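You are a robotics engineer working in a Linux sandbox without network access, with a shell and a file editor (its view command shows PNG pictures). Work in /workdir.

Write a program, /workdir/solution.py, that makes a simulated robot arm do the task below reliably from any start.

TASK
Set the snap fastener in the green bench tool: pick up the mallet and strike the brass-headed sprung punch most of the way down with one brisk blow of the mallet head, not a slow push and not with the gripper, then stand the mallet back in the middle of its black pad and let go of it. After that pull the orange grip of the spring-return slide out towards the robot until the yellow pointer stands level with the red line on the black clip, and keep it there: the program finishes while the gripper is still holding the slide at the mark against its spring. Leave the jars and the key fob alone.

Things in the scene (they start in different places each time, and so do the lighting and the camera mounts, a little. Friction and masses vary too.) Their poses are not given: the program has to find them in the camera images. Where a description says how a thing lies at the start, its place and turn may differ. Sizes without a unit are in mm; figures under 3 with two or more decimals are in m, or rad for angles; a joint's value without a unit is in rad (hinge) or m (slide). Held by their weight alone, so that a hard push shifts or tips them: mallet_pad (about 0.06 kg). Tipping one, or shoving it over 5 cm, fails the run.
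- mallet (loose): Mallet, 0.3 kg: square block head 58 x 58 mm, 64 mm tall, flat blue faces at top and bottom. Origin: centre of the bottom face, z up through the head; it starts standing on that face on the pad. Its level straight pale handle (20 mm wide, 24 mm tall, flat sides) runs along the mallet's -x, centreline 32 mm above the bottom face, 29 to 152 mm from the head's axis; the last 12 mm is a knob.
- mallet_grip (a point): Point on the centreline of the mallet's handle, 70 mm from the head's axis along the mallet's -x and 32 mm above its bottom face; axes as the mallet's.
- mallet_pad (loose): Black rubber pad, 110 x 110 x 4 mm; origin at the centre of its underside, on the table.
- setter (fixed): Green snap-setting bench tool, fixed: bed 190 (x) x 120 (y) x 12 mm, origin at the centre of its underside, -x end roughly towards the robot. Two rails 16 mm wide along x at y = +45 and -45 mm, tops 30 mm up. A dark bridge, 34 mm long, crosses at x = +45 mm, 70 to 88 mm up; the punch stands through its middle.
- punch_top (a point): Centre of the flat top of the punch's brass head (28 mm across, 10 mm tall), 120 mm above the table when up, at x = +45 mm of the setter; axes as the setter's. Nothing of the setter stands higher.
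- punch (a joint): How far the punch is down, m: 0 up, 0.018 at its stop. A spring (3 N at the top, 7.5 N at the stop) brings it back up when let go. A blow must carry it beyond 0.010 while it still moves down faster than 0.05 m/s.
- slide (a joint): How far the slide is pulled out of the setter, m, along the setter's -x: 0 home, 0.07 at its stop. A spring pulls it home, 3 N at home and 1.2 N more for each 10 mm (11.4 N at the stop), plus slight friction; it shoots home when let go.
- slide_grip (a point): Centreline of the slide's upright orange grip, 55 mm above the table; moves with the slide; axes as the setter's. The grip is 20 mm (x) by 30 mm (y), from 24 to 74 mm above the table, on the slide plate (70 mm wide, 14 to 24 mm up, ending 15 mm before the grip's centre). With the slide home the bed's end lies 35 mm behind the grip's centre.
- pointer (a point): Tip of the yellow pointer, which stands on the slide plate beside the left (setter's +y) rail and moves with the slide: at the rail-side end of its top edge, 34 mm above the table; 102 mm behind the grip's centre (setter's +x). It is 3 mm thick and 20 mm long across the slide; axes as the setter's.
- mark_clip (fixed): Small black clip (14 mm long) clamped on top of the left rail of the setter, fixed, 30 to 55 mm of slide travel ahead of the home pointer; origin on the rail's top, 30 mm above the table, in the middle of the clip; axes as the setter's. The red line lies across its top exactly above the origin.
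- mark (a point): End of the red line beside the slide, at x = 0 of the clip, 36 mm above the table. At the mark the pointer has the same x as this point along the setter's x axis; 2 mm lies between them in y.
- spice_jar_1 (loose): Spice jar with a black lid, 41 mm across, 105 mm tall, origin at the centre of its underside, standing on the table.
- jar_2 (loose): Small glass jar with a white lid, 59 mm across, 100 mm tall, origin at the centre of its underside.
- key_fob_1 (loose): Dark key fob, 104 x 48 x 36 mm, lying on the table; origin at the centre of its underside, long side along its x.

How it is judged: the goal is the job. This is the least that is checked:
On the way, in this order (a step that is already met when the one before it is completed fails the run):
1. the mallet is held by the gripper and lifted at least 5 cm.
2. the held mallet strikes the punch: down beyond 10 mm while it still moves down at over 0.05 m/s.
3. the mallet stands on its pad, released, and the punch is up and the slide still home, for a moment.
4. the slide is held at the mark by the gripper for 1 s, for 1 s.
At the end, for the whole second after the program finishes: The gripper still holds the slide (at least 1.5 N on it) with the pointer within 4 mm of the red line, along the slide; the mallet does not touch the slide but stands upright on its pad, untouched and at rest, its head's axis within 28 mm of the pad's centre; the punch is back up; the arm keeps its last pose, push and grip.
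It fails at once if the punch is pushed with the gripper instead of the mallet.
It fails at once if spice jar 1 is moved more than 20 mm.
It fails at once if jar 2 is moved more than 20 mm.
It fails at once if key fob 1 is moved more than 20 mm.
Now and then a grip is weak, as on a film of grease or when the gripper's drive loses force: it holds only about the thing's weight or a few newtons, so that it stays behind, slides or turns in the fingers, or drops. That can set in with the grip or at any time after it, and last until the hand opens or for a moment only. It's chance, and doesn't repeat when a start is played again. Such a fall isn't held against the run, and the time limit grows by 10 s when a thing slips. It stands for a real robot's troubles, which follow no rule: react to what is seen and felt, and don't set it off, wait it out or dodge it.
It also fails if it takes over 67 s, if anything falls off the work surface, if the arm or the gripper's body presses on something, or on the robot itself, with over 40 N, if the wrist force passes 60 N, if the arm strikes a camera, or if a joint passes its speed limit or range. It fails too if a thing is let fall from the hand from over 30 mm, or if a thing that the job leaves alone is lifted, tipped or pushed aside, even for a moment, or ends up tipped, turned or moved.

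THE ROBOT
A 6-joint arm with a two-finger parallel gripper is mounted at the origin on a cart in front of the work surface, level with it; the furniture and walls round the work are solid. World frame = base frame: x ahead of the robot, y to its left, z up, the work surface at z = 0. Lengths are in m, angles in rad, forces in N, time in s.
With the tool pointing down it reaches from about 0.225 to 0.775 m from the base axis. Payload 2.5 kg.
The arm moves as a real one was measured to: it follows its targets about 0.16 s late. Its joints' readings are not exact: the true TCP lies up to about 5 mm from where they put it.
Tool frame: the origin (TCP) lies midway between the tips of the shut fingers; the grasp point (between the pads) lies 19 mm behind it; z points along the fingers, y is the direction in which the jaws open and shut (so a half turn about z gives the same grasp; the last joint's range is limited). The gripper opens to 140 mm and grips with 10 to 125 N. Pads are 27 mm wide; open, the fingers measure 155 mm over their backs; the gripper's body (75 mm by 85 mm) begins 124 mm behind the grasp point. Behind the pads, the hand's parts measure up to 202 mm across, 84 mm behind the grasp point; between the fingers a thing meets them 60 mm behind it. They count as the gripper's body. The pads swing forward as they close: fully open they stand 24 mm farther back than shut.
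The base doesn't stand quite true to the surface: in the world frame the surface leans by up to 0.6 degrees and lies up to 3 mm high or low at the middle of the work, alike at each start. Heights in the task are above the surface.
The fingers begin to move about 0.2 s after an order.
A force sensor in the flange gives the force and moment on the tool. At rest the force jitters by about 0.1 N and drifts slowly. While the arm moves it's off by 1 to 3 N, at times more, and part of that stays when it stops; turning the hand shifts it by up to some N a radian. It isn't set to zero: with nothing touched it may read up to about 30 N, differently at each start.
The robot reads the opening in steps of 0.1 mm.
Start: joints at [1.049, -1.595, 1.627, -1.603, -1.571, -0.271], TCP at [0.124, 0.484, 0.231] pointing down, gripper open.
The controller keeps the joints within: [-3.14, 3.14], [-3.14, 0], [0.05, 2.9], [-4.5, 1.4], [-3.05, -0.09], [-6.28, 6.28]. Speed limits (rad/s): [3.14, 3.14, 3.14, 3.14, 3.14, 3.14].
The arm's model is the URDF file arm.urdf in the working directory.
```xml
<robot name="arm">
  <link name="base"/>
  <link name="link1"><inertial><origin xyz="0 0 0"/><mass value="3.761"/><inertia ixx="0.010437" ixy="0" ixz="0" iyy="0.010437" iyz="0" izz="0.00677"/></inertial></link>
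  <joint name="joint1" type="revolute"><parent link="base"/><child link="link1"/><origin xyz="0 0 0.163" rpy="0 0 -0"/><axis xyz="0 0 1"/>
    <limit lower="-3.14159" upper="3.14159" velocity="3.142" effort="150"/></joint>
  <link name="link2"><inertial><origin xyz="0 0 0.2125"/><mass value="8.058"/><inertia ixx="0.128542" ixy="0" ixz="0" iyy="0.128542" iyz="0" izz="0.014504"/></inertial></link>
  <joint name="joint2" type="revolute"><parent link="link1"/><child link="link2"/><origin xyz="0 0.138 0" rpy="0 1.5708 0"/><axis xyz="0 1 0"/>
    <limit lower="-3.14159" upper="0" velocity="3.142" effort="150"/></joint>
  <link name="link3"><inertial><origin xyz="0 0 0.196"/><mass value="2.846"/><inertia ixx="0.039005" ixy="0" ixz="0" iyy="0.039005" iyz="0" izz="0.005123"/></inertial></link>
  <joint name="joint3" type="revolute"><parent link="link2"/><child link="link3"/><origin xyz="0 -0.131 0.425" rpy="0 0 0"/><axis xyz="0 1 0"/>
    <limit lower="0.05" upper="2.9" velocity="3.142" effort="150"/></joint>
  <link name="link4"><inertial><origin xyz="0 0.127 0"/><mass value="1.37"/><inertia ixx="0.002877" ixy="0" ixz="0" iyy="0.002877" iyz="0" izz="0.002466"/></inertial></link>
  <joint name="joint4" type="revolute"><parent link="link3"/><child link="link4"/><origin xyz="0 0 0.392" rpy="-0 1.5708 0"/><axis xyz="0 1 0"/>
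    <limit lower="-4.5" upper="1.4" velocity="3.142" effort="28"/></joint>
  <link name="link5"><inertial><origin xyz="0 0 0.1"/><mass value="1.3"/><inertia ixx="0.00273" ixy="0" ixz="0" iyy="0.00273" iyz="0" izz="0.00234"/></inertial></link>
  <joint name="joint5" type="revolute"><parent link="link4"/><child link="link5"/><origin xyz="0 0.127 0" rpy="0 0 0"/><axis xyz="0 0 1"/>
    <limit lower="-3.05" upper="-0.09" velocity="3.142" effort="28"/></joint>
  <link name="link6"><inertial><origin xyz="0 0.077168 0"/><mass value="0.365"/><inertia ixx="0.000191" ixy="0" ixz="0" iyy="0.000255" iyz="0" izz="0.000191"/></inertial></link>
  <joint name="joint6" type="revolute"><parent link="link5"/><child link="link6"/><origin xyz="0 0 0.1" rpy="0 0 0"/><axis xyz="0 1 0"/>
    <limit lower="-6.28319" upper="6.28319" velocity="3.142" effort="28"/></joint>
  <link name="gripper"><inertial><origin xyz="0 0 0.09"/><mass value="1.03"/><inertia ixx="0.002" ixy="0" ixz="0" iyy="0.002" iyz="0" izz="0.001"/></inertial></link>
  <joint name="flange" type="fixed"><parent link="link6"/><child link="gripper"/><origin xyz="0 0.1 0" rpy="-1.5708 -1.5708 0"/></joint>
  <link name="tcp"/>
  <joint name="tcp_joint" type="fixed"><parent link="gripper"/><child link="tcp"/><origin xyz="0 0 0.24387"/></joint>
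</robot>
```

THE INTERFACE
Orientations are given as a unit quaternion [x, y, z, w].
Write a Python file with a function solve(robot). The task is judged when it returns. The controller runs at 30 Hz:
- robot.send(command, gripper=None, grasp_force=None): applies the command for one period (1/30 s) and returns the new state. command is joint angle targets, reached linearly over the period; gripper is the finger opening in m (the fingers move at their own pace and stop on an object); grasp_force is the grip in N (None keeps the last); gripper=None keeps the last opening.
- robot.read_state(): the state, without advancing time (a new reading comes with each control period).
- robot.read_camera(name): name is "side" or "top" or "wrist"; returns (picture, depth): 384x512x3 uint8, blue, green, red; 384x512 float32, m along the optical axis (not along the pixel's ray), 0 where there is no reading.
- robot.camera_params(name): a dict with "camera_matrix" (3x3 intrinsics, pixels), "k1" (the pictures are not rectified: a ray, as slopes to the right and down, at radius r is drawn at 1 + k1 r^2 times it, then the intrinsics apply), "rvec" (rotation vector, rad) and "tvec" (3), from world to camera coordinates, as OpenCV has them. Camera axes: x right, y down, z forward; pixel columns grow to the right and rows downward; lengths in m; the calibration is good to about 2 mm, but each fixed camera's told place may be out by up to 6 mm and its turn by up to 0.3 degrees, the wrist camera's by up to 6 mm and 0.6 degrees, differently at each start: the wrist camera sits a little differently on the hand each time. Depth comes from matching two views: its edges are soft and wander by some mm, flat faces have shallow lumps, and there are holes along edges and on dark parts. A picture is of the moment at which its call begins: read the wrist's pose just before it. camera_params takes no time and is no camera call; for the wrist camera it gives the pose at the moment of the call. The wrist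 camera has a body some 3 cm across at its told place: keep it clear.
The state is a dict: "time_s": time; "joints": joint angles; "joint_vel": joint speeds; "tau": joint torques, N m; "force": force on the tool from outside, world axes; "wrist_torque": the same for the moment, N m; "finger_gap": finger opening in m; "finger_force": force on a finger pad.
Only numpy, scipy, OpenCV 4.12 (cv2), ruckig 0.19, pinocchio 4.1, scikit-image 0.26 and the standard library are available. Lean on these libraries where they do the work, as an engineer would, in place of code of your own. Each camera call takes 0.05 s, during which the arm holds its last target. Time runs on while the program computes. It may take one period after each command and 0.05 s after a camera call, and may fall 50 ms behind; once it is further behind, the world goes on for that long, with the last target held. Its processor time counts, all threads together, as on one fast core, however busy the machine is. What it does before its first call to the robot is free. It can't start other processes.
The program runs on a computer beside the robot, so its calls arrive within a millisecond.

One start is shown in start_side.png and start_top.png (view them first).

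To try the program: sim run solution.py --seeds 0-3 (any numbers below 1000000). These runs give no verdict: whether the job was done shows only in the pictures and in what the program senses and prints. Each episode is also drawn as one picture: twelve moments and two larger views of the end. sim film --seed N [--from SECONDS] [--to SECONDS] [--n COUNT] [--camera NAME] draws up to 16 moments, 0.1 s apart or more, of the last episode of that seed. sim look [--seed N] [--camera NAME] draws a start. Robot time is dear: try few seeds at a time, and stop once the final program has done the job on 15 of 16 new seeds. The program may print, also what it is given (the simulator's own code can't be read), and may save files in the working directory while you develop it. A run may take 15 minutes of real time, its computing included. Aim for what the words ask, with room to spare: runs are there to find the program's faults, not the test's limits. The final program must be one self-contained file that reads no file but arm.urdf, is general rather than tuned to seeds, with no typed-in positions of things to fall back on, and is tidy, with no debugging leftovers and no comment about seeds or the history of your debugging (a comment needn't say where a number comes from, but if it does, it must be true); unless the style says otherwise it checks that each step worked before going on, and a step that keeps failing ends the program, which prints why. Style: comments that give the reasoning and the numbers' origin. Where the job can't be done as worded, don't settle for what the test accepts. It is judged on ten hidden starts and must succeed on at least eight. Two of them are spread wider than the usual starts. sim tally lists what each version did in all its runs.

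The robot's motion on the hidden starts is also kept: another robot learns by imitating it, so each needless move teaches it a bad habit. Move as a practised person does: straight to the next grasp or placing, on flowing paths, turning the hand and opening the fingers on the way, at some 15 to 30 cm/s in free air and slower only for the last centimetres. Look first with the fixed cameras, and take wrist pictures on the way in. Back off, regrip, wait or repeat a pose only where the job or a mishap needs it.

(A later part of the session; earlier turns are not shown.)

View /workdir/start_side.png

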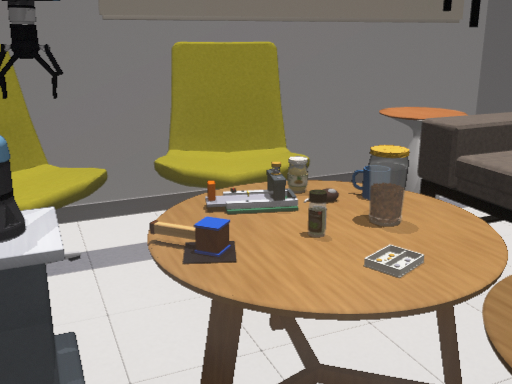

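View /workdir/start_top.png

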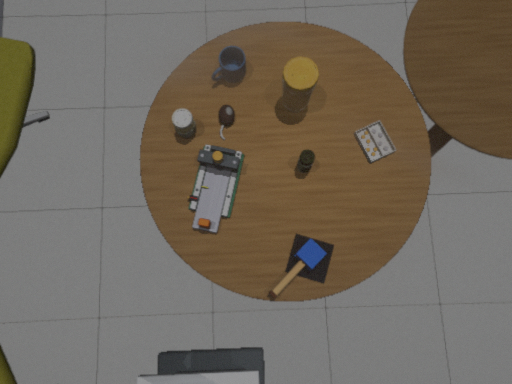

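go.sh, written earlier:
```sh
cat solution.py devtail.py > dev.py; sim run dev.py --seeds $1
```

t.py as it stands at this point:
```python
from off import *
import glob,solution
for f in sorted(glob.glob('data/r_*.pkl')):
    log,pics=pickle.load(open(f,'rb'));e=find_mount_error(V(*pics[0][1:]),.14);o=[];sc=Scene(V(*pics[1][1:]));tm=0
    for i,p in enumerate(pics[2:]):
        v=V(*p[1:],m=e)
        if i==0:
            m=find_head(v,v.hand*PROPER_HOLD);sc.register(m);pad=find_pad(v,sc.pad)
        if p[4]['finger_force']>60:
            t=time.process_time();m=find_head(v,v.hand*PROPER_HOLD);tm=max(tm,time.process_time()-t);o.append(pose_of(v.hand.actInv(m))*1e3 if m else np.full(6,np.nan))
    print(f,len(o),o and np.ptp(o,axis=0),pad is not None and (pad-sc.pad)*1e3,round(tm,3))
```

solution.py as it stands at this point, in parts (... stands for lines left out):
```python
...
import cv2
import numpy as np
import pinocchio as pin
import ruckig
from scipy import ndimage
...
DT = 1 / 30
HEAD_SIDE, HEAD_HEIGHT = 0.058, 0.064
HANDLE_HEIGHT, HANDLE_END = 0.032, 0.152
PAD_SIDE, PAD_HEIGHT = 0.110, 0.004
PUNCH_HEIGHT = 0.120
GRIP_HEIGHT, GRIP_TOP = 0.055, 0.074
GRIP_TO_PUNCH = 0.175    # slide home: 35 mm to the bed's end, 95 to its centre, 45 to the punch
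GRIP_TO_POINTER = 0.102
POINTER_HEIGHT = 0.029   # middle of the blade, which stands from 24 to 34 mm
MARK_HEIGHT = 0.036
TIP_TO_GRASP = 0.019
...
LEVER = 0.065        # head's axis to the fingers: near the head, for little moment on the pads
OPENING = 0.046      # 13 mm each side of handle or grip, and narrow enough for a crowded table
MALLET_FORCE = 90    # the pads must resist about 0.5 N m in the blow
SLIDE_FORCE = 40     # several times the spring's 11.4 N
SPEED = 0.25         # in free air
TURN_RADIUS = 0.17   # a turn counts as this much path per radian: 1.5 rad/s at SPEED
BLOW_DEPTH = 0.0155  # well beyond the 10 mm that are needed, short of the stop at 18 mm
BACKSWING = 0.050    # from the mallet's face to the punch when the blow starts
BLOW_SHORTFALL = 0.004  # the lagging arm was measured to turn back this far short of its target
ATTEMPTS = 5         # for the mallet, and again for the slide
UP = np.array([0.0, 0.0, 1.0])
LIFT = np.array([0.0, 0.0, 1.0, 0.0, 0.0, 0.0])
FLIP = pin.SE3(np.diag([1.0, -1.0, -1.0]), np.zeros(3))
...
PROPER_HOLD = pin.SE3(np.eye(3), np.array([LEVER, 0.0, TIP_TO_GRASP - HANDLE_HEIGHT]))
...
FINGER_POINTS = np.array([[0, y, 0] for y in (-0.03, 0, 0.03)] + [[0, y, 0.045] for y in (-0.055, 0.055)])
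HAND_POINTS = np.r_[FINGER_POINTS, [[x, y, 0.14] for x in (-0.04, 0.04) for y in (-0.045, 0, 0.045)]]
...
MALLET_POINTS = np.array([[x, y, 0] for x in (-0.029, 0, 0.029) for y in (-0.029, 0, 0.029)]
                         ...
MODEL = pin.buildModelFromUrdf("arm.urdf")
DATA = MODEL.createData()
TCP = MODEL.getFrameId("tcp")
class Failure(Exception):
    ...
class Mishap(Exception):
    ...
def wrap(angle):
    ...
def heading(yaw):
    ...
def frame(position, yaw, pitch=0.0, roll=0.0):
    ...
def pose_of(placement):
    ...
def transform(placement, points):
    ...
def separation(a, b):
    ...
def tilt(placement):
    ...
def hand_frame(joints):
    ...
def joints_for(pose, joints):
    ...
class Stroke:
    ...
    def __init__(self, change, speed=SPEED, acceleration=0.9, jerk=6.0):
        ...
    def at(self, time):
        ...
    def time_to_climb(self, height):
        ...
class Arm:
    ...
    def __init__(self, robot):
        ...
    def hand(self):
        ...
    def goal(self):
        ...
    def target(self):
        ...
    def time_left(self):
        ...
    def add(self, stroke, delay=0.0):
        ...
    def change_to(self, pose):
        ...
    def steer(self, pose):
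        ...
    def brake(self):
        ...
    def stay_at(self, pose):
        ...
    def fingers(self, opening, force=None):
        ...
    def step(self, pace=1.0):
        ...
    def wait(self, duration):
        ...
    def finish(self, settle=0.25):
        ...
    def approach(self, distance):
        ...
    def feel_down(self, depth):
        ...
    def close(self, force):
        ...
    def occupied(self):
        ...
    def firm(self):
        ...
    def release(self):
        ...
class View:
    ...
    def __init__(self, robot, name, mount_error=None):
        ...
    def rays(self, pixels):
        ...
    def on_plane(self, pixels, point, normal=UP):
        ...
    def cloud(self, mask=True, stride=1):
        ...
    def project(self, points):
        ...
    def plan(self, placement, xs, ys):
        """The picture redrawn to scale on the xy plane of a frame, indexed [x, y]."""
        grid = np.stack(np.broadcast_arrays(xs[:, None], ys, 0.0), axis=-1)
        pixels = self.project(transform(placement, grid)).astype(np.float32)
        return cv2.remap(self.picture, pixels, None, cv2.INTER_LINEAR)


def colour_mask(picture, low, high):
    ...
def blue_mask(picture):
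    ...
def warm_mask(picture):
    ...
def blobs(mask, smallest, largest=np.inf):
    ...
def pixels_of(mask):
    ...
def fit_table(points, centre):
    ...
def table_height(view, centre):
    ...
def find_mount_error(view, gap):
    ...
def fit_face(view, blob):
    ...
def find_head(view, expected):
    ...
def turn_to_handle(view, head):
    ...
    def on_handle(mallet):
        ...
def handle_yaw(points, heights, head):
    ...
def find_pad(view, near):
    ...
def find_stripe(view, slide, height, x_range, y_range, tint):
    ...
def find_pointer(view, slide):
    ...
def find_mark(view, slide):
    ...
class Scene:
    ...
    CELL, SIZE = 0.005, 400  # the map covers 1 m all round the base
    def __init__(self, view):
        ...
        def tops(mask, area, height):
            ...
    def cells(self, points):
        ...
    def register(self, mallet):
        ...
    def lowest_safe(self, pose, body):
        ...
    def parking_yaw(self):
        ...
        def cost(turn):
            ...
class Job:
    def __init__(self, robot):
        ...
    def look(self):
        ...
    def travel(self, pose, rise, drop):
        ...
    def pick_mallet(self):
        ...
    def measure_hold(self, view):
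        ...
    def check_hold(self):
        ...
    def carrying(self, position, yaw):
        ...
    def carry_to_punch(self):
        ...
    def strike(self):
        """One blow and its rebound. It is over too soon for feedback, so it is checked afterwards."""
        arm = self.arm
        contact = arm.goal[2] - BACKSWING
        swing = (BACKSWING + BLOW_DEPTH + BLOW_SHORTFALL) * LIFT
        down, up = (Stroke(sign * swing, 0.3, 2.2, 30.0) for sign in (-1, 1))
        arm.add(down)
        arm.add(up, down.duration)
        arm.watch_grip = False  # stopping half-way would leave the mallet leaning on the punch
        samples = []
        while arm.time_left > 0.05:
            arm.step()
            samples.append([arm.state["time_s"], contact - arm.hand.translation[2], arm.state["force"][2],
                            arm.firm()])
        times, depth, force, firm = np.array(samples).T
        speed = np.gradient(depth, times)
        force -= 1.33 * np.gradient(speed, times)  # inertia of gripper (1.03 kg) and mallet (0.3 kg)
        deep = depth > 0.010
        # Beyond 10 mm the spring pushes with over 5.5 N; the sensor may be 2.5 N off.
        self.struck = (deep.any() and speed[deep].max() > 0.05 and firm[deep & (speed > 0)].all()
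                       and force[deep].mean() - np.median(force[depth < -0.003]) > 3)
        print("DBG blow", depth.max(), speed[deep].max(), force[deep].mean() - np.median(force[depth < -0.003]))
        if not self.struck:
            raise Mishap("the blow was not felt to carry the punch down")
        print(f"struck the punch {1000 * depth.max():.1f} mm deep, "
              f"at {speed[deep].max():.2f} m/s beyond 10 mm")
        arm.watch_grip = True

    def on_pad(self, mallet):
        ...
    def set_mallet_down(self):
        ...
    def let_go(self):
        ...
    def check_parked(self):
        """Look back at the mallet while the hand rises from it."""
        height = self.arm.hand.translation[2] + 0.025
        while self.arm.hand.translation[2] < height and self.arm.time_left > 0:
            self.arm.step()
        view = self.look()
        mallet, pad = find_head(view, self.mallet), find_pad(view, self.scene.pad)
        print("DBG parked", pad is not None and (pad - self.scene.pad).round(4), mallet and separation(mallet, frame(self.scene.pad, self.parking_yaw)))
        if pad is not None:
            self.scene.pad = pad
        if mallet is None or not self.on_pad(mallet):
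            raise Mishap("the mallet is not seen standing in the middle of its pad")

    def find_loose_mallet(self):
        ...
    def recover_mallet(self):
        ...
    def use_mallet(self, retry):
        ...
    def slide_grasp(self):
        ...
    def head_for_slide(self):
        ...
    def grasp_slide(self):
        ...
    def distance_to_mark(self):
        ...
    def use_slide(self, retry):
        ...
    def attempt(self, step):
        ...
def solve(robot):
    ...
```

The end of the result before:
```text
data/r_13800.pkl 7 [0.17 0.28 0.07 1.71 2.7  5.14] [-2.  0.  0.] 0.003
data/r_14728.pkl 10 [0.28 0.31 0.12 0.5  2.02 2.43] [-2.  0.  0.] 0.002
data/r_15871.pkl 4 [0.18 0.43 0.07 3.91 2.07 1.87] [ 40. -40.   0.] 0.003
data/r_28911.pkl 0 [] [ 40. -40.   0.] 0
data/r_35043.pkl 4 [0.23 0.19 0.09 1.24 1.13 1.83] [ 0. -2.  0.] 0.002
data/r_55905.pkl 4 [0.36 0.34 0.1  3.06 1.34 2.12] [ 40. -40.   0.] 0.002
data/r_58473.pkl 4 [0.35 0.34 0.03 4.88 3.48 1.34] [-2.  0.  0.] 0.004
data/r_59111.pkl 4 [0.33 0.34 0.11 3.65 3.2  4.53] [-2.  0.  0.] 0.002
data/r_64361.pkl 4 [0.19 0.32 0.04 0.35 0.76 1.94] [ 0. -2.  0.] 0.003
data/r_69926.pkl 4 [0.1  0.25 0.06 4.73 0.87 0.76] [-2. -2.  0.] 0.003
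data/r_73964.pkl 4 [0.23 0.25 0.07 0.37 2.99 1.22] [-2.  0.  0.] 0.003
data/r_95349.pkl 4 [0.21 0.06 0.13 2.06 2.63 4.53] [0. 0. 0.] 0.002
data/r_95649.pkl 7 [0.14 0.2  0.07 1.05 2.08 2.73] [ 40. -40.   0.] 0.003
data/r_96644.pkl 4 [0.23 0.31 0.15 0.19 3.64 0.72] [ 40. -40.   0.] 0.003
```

```bash
cd /workdir; cat > ed.py <<'E'
s=open('solution.py').read()
def rep(a,b):
    global s
    assert s.count(a)==1,a
    s=s.replace(a,b);open('solution.py','w').write(s)
def between(a,b,new):
    global s
    i=s.index(a);j=s.index(b,i) if b else len(s)
    s=s[:i]+new+s[j:];open('solution.py','w').write(s)
E
python3 - <<'E'
from ed import *
rep('''pixels, None, cv2.INTER_LINEAR)
''','''pixels, None, cv2.INTER_LINEAR, borderValue=(255, 255, 255))

    def blank_fingers(self):
        """Whiten the part of a wrist picture that shows the fingers, which are as black as the pad."""
        row = int(self.project(self.hand.act(np.array([0.015, 0.0, 0.0])))[1])
        self.picture = np.r_[self.picture[:row], np.full_like(self.picture[row:], 255)]
''')
rep('''        mallet, pad = find_head(view, self.mallet), find_pad(view, self.scene.pad)
''','''        mallet = find_head(view, self.mallet)
        view.blank_fingers()
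        pad = find_pad(view, self.scene.pad)
''')
E
sed -i 's/;pad=find_pad(v/;v.blank_fingers();pad=find_pad(v/' t.py; python3 t.py | cut -d']' -f2-;  sh go.sh 22-29 | grep -v drawn
```

```text
 [-2.  0.  0.] 0.003
 [-2.  0.  0.] 0.003
 [0. 0. 0.] 0.003
 [-2.  0.  0.] 0
 [ 0. -2.  0.] 0.003
 [0. 0. 0.] 0.003
 [-2.  0.  0.] 0.004
 [-2.  0.  0.] 0.003
 [ 0. -2.  0.] 0.003
 [-2. -2.  0.] 0.003
 [-2.  0.  0.] 0.003
 [0. 0. 0.] 0.003
 [ 2. -2.  0.] 0.003
 [ 0. -2.  0.] 0.003
seed 22: ran (17.07 s)
  peaks (forces smoothed over 0.04 s; joint_speed as a share of its limit): {'wrist_N': 8.7, 'joint_speed': 0.34}
  printed:
    DBG blow 0.015680795447885698 0.10218901802082589 4.709277281381368
    struck the punch 15.7 mm deep, at 0.10 m/s beyond 10 mm
    DBG parked [0. 0. 0.] (np.float64(0.0009683933425752933), np.float64(0.011235034236112527))
    holding the slide 0.6 mm from the mark
    data/r_18810.pkl
seed 23: ran (18.93 s)
  peaks (forces smoothed over 0.04 s; joint_speed as a share of its limit): {'wrist_N': 8.27, 'joint_speed': 0.28}
  printed:
    DBG blow 0.015694137166978317 0.10308293184060482 5.198766691931087
    struck the punch 15.7 mm deep, at 0.10 m/s beyond 10 mm
    DBG parked [-0.002  0.     0.   ] (np.float64(0.0014049028601879603), np.float64(0.018851458275460777))
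    holding the slide 0.6 mm from the mark
    data/r_24952.pkl
seed 24: ran (18.07 s)
  peaks (forces smoothed over 0.04 s; joint_speed as a share of its limit): {'wrist_N': 8.29, 'joint_speed': 0.28}
  printed:
    DBG blow 0.015649885191490742 0.10355008769320032 4.307317669270352
    struck the punch 15.6 mm deep, at 0.10 m/s beyond 10 mm
    DBG parked [-0.002 -0.002  0.   ] (np.float64(0.0016977742284235984), np.float64(0.010618977149893297))
    holding the slide 0.6 mm from the mark
    data/r_89627.pkl
seed 25: ran (17.67 s)
  peaks (forces smoothed over 0.04 s; joint_speed as a share of its limit): {'wrist_N': 10.14, 'joint_speed': 0.35}
  printed:
    DBG blow 0.015702546236049886 0.10202273233776024 4.72777041117406
    struck the punch 15.7 mm deep, at 0.10 m/s beyond 10 mm
    DBG parked [-0.002 -0.002  0.   ] (np.float64(0.00047008731550163453), np.float64(0.011617265027553664))
    holding the slide 1.2 mm from the mark
    data/r_13632.pkl
seed 26: ran (17.7 s)
  peaks (forces smoothed over 0.04 s; joint_speed as a share of its limit): {'wrist_N': 7.68, 'joint_speed': 0.3}
  printed:
    DBG blow 0.01569727677070737 0.10286014648519144 5.119452045460758
    struck the punch 15.7 mm deep, at 0.10 m/s beyond 10 mm
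    DBG parked [-0.004  0.002  0.   ] (np.float64(0.0024546894957479695), np.float64(0.01710281937859448))
    holding the slide 0.5 mm from the mark
    data/r_60910.pkl
seed 27: ran (16.87 s)
  peaks (forces smoothed over 0.04 s; joint_speed as a share of its limit): {'wrist_N': 7.43, 'joint_speed': 0.32}
  printed:
    DBG blow 0.01570470403715546 0.10309724852691483 4.917158494064989
    struck the punch 15.7 mm deep, at 0.10 m/s beyond 10 mm
    DBG parked [-0.004  0.     0.   ] (np.float64(0.0005764200862087121), np.float64(0.009636570348172621))
    holding the slide 0.5 mm from the mark
    data/r_96959.pkl
seed 28: ran (16.93 s)
  peaks (forces smoothed over 0.04 s; joint_speed as a share of its limit): {'wrist_N': 11.65, 'joint_speed': 0.32}
  printed:
    DBG blow 0.015774677132688986 0.10155669413177763 5.390242437633416
    struck the punch 15.8 mm deep, at 0.10 m/s beyond 10 mm
    DBG parked [0. 0. 0.] (np.float64(0.0007294245120914395), np.float64(0.0016720413039700407))
    holding the slide 0.4 mm from the mark
    data/r_20799.pkl
seed 29: ran (17.9 s)
  peaks (forces smoothed over 0.04 s; joint_speed as a share of its limit): {'wrist_N': 11.16, 'joint_speed': 0.28}
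  printed:
    DBG blow 0.01564708364450368 0.10310654658262415 5.351427608468511
    struck the punch 15.6 mm deep, at 0.10 m/s beyond 10 mm
    DBG parked [-0.004  0.     0.   ] (np.float64(0.0009695181421372154), np.float64(0.011706661383299483))
    holding the slide 0.7 mm from the mark
    data/r_70594.pkl
8 run
```

```bash
cd /workdir; python3 - <<'E'
from ed import *
rep("may be 2.5 N off","may be 3 N off");rep("-0.003]) > 3)","-0.003]) > 2.5)")
E
cat > faulttail.py <<'E'
import json,os
_send=_Rec.send
def _fs(s,q,g=None,f=None):
    if not hasattr(s,'F'):
        k=str(int(abs([p for p in s.pics if p[0]=='top'][0][3]['tvec'][0])*1e7)%100000)
        s.F=json.load(open('faults.json'))[k];print('FAULT',s.F);s.n=0;s.g=1
    t=s.r.read_state()['time_s']
    if g==0 and s.g!=0: s.n+=1;s.t0=t
    s.g=g;n,a,d,gap=s.F
    if g==0 and s.n==n and a<=t-s.t0<a+d: g,f=gap,10
    return _send(s,q,g,f)
_Rec.send=_fs
E
cat > gf.sh <<'E'
cat solution.py devtail.py faulttail.py > devf.py; sim run devf.py --seeds $1
E
echo '{"18810":[1,0.25,99,0.0205],"24952":[1,1.3,99,0.0],"89627":[1,1.3,99,0.0205],"13632":[1,2.1,99,0.0],"60910":[1,3.6,99,0.0205],"96959":[2,0.8,99,0.03]}' > faults.json; sh gf.sh 22-27
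```

```text
seed 22: ran (20.83 s)
  peaks (forces smoothed over 0.04 s; joint_speed as a share of its limit): {'wrist_N': 10.24, 'joint_speed': 0.34}
  printed:
    FAULT [1, 0.25, 99, 0.0205]
    at 5.2 s the fingers got no firm grip
    DBG recover True [ 0.064  0.    -0.013  0.    -0.     0.   ] 0.020562 0.0
    DBG found [ 0.423 -0.344  0.004 -0.923  0.005 -0.006] 5.9
    at 6.8 s the grip gave way
    DBG recover True [ 0.065 -0.001 -0.028  0.     0.048  0.   ] 0.019181999999999998 17.75766760110855
    DBG found [ 0.423 -0.344  0.005 -0.93  -0.031 -0.008] 7.5833
    DBG blow 0.015694757191999253 0.10177080808184397 4.9721781412083565
    struck the punch 15.7 mm deep, at 0.10 m/s beyond 10 mm
    DBG parked [0. 0. 0.] (np.float64(0.0009466077611400421), np.float64(0.011834522440818169))
    holding the slide 0.6 mm from the mark
    data/r_18810.pkl
seed 23: ran (18.93 s)
  peaks (forces smoothed over 0.04 s; joint_speed as a share of its limit): {'wrist_N': 8.27, 'joint_speed': 0.28}
  printed:
    FAULT [1, 1.3, 99, 0.0]
    DBG blow 0.015698538194514056 0.10309728924210641 5.182932209730816
    struck the punch 15.7 mm deep, at 0.10 m/s beyond 10 mm
    DBG parked [-0.002  0.     0.   ] (np.float64(0.0013904426095346337), np.float64(0.018672409398681006))
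    holding the slide 0.6 mm from the mark
    data/r_24952.pkl
seed 24: stopped at 8.27 s: the force at the wrist passed 60 N (8.27 s)
  peaks (forces smoothed over 0.04 s; joint_speed as a share of its limit): {'wrist_N': 68.43, 'joint_speed': 0.28}
  printed:
    FAULT [1, 1.3, 99, 0.0205]
    at 6.4 s the grip gave way
    DBG recover True [ 0.06   0.041 -0.169  0.     0.112  0.   ] 0.020562 0.0
    DBG found [ 0.599 -0.237  0.003 -0.714  0.092  0.004] 7.1333
    data/r_89627.pkl
seed 25: ran (17.67 s)
  peaks (forces smoothed over 0.04 s; joint_speed as a share of its limit): {'wrist_N': 10.14, 'joint_speed': 0.35}
  printed:
    FAULT [1, 2.1, 99, 0.0]
    DBG blow 0.015702546236049886 0.10205916682567358 4.715406266627374
    struck the punch 15.7 mm deep, at 0.10 m/s beyond 10 mm
    DBG parked [-0.002 -0.002  0.   ] (np.float64(0.00046676307017397143), np.float64(0.011623645604440624))
    holding the slide 1.2 mm from the mark
    data/r_13632.pkl
seed 26: ran (14.38 s)
  peaks (forces smoothed over 0.04 s; joint_speed as a share of its limit): {'wrist_N': 6.1, 'joint_speed': 0.3}
  printed:
    FAULT [1, 3.6, 99, 0.0205]
    DBG blow 0.01569727677070737 0.10286014648519144 5.119452045460758
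    struck the punch 15.7 mm deep, at 0.10 m/s beyond 10 mm
    at 8.5 s the grip gave way
    DBG recover True [ 0.04  -0.145 -0.14   0.    -0.722  0.   ] 0.020562 0.0
    stopped: the mallet is not to be found lying with a blue face up
    data/r_60910.pkl
seed 27: ran (19.57 s)
  peaks (forces smoothed over 0.04 s; joint_speed as a share of its limit): {'wrist_N': 7.8, 'joint_speed': 0.32}
  printed:
    FAULT [2, 0.8, 99, 0.03]
    DBG blow 0.01570470403715546 0.10309724852691483 4.917158494064989
    struck the punch 15.7 mm deep, at 0.10 m/s beyond 10 mm
    DBG parked [-0.004  0.     0.   ] (np.float64(0.0005764200862087121), np.float64(0.009636570348172621))
    at 13.6 s the grip gave way
    holding the slide 0.4 mm from the mark
    data/r_96959.pkl
seed 22 drawn, picture: /workdir/pics/film_42_22.png
seed 23 drawn, picture: /workdir/pics/film_42_23.png
seed 24 drawn, picture: /workdir/pics/film_42_24.png
seed 25 drawn, picture: /workdir/pics/film_42_25.png
seed 26 drawn, picture: /workdir/pics/film_42_26.png
seed 27 drawn, picture: /workdir/pics/film_42_27.png
6 run
```

View /workdir/pics/film_42_24.png

View /workdir/pics/film_42_26.png

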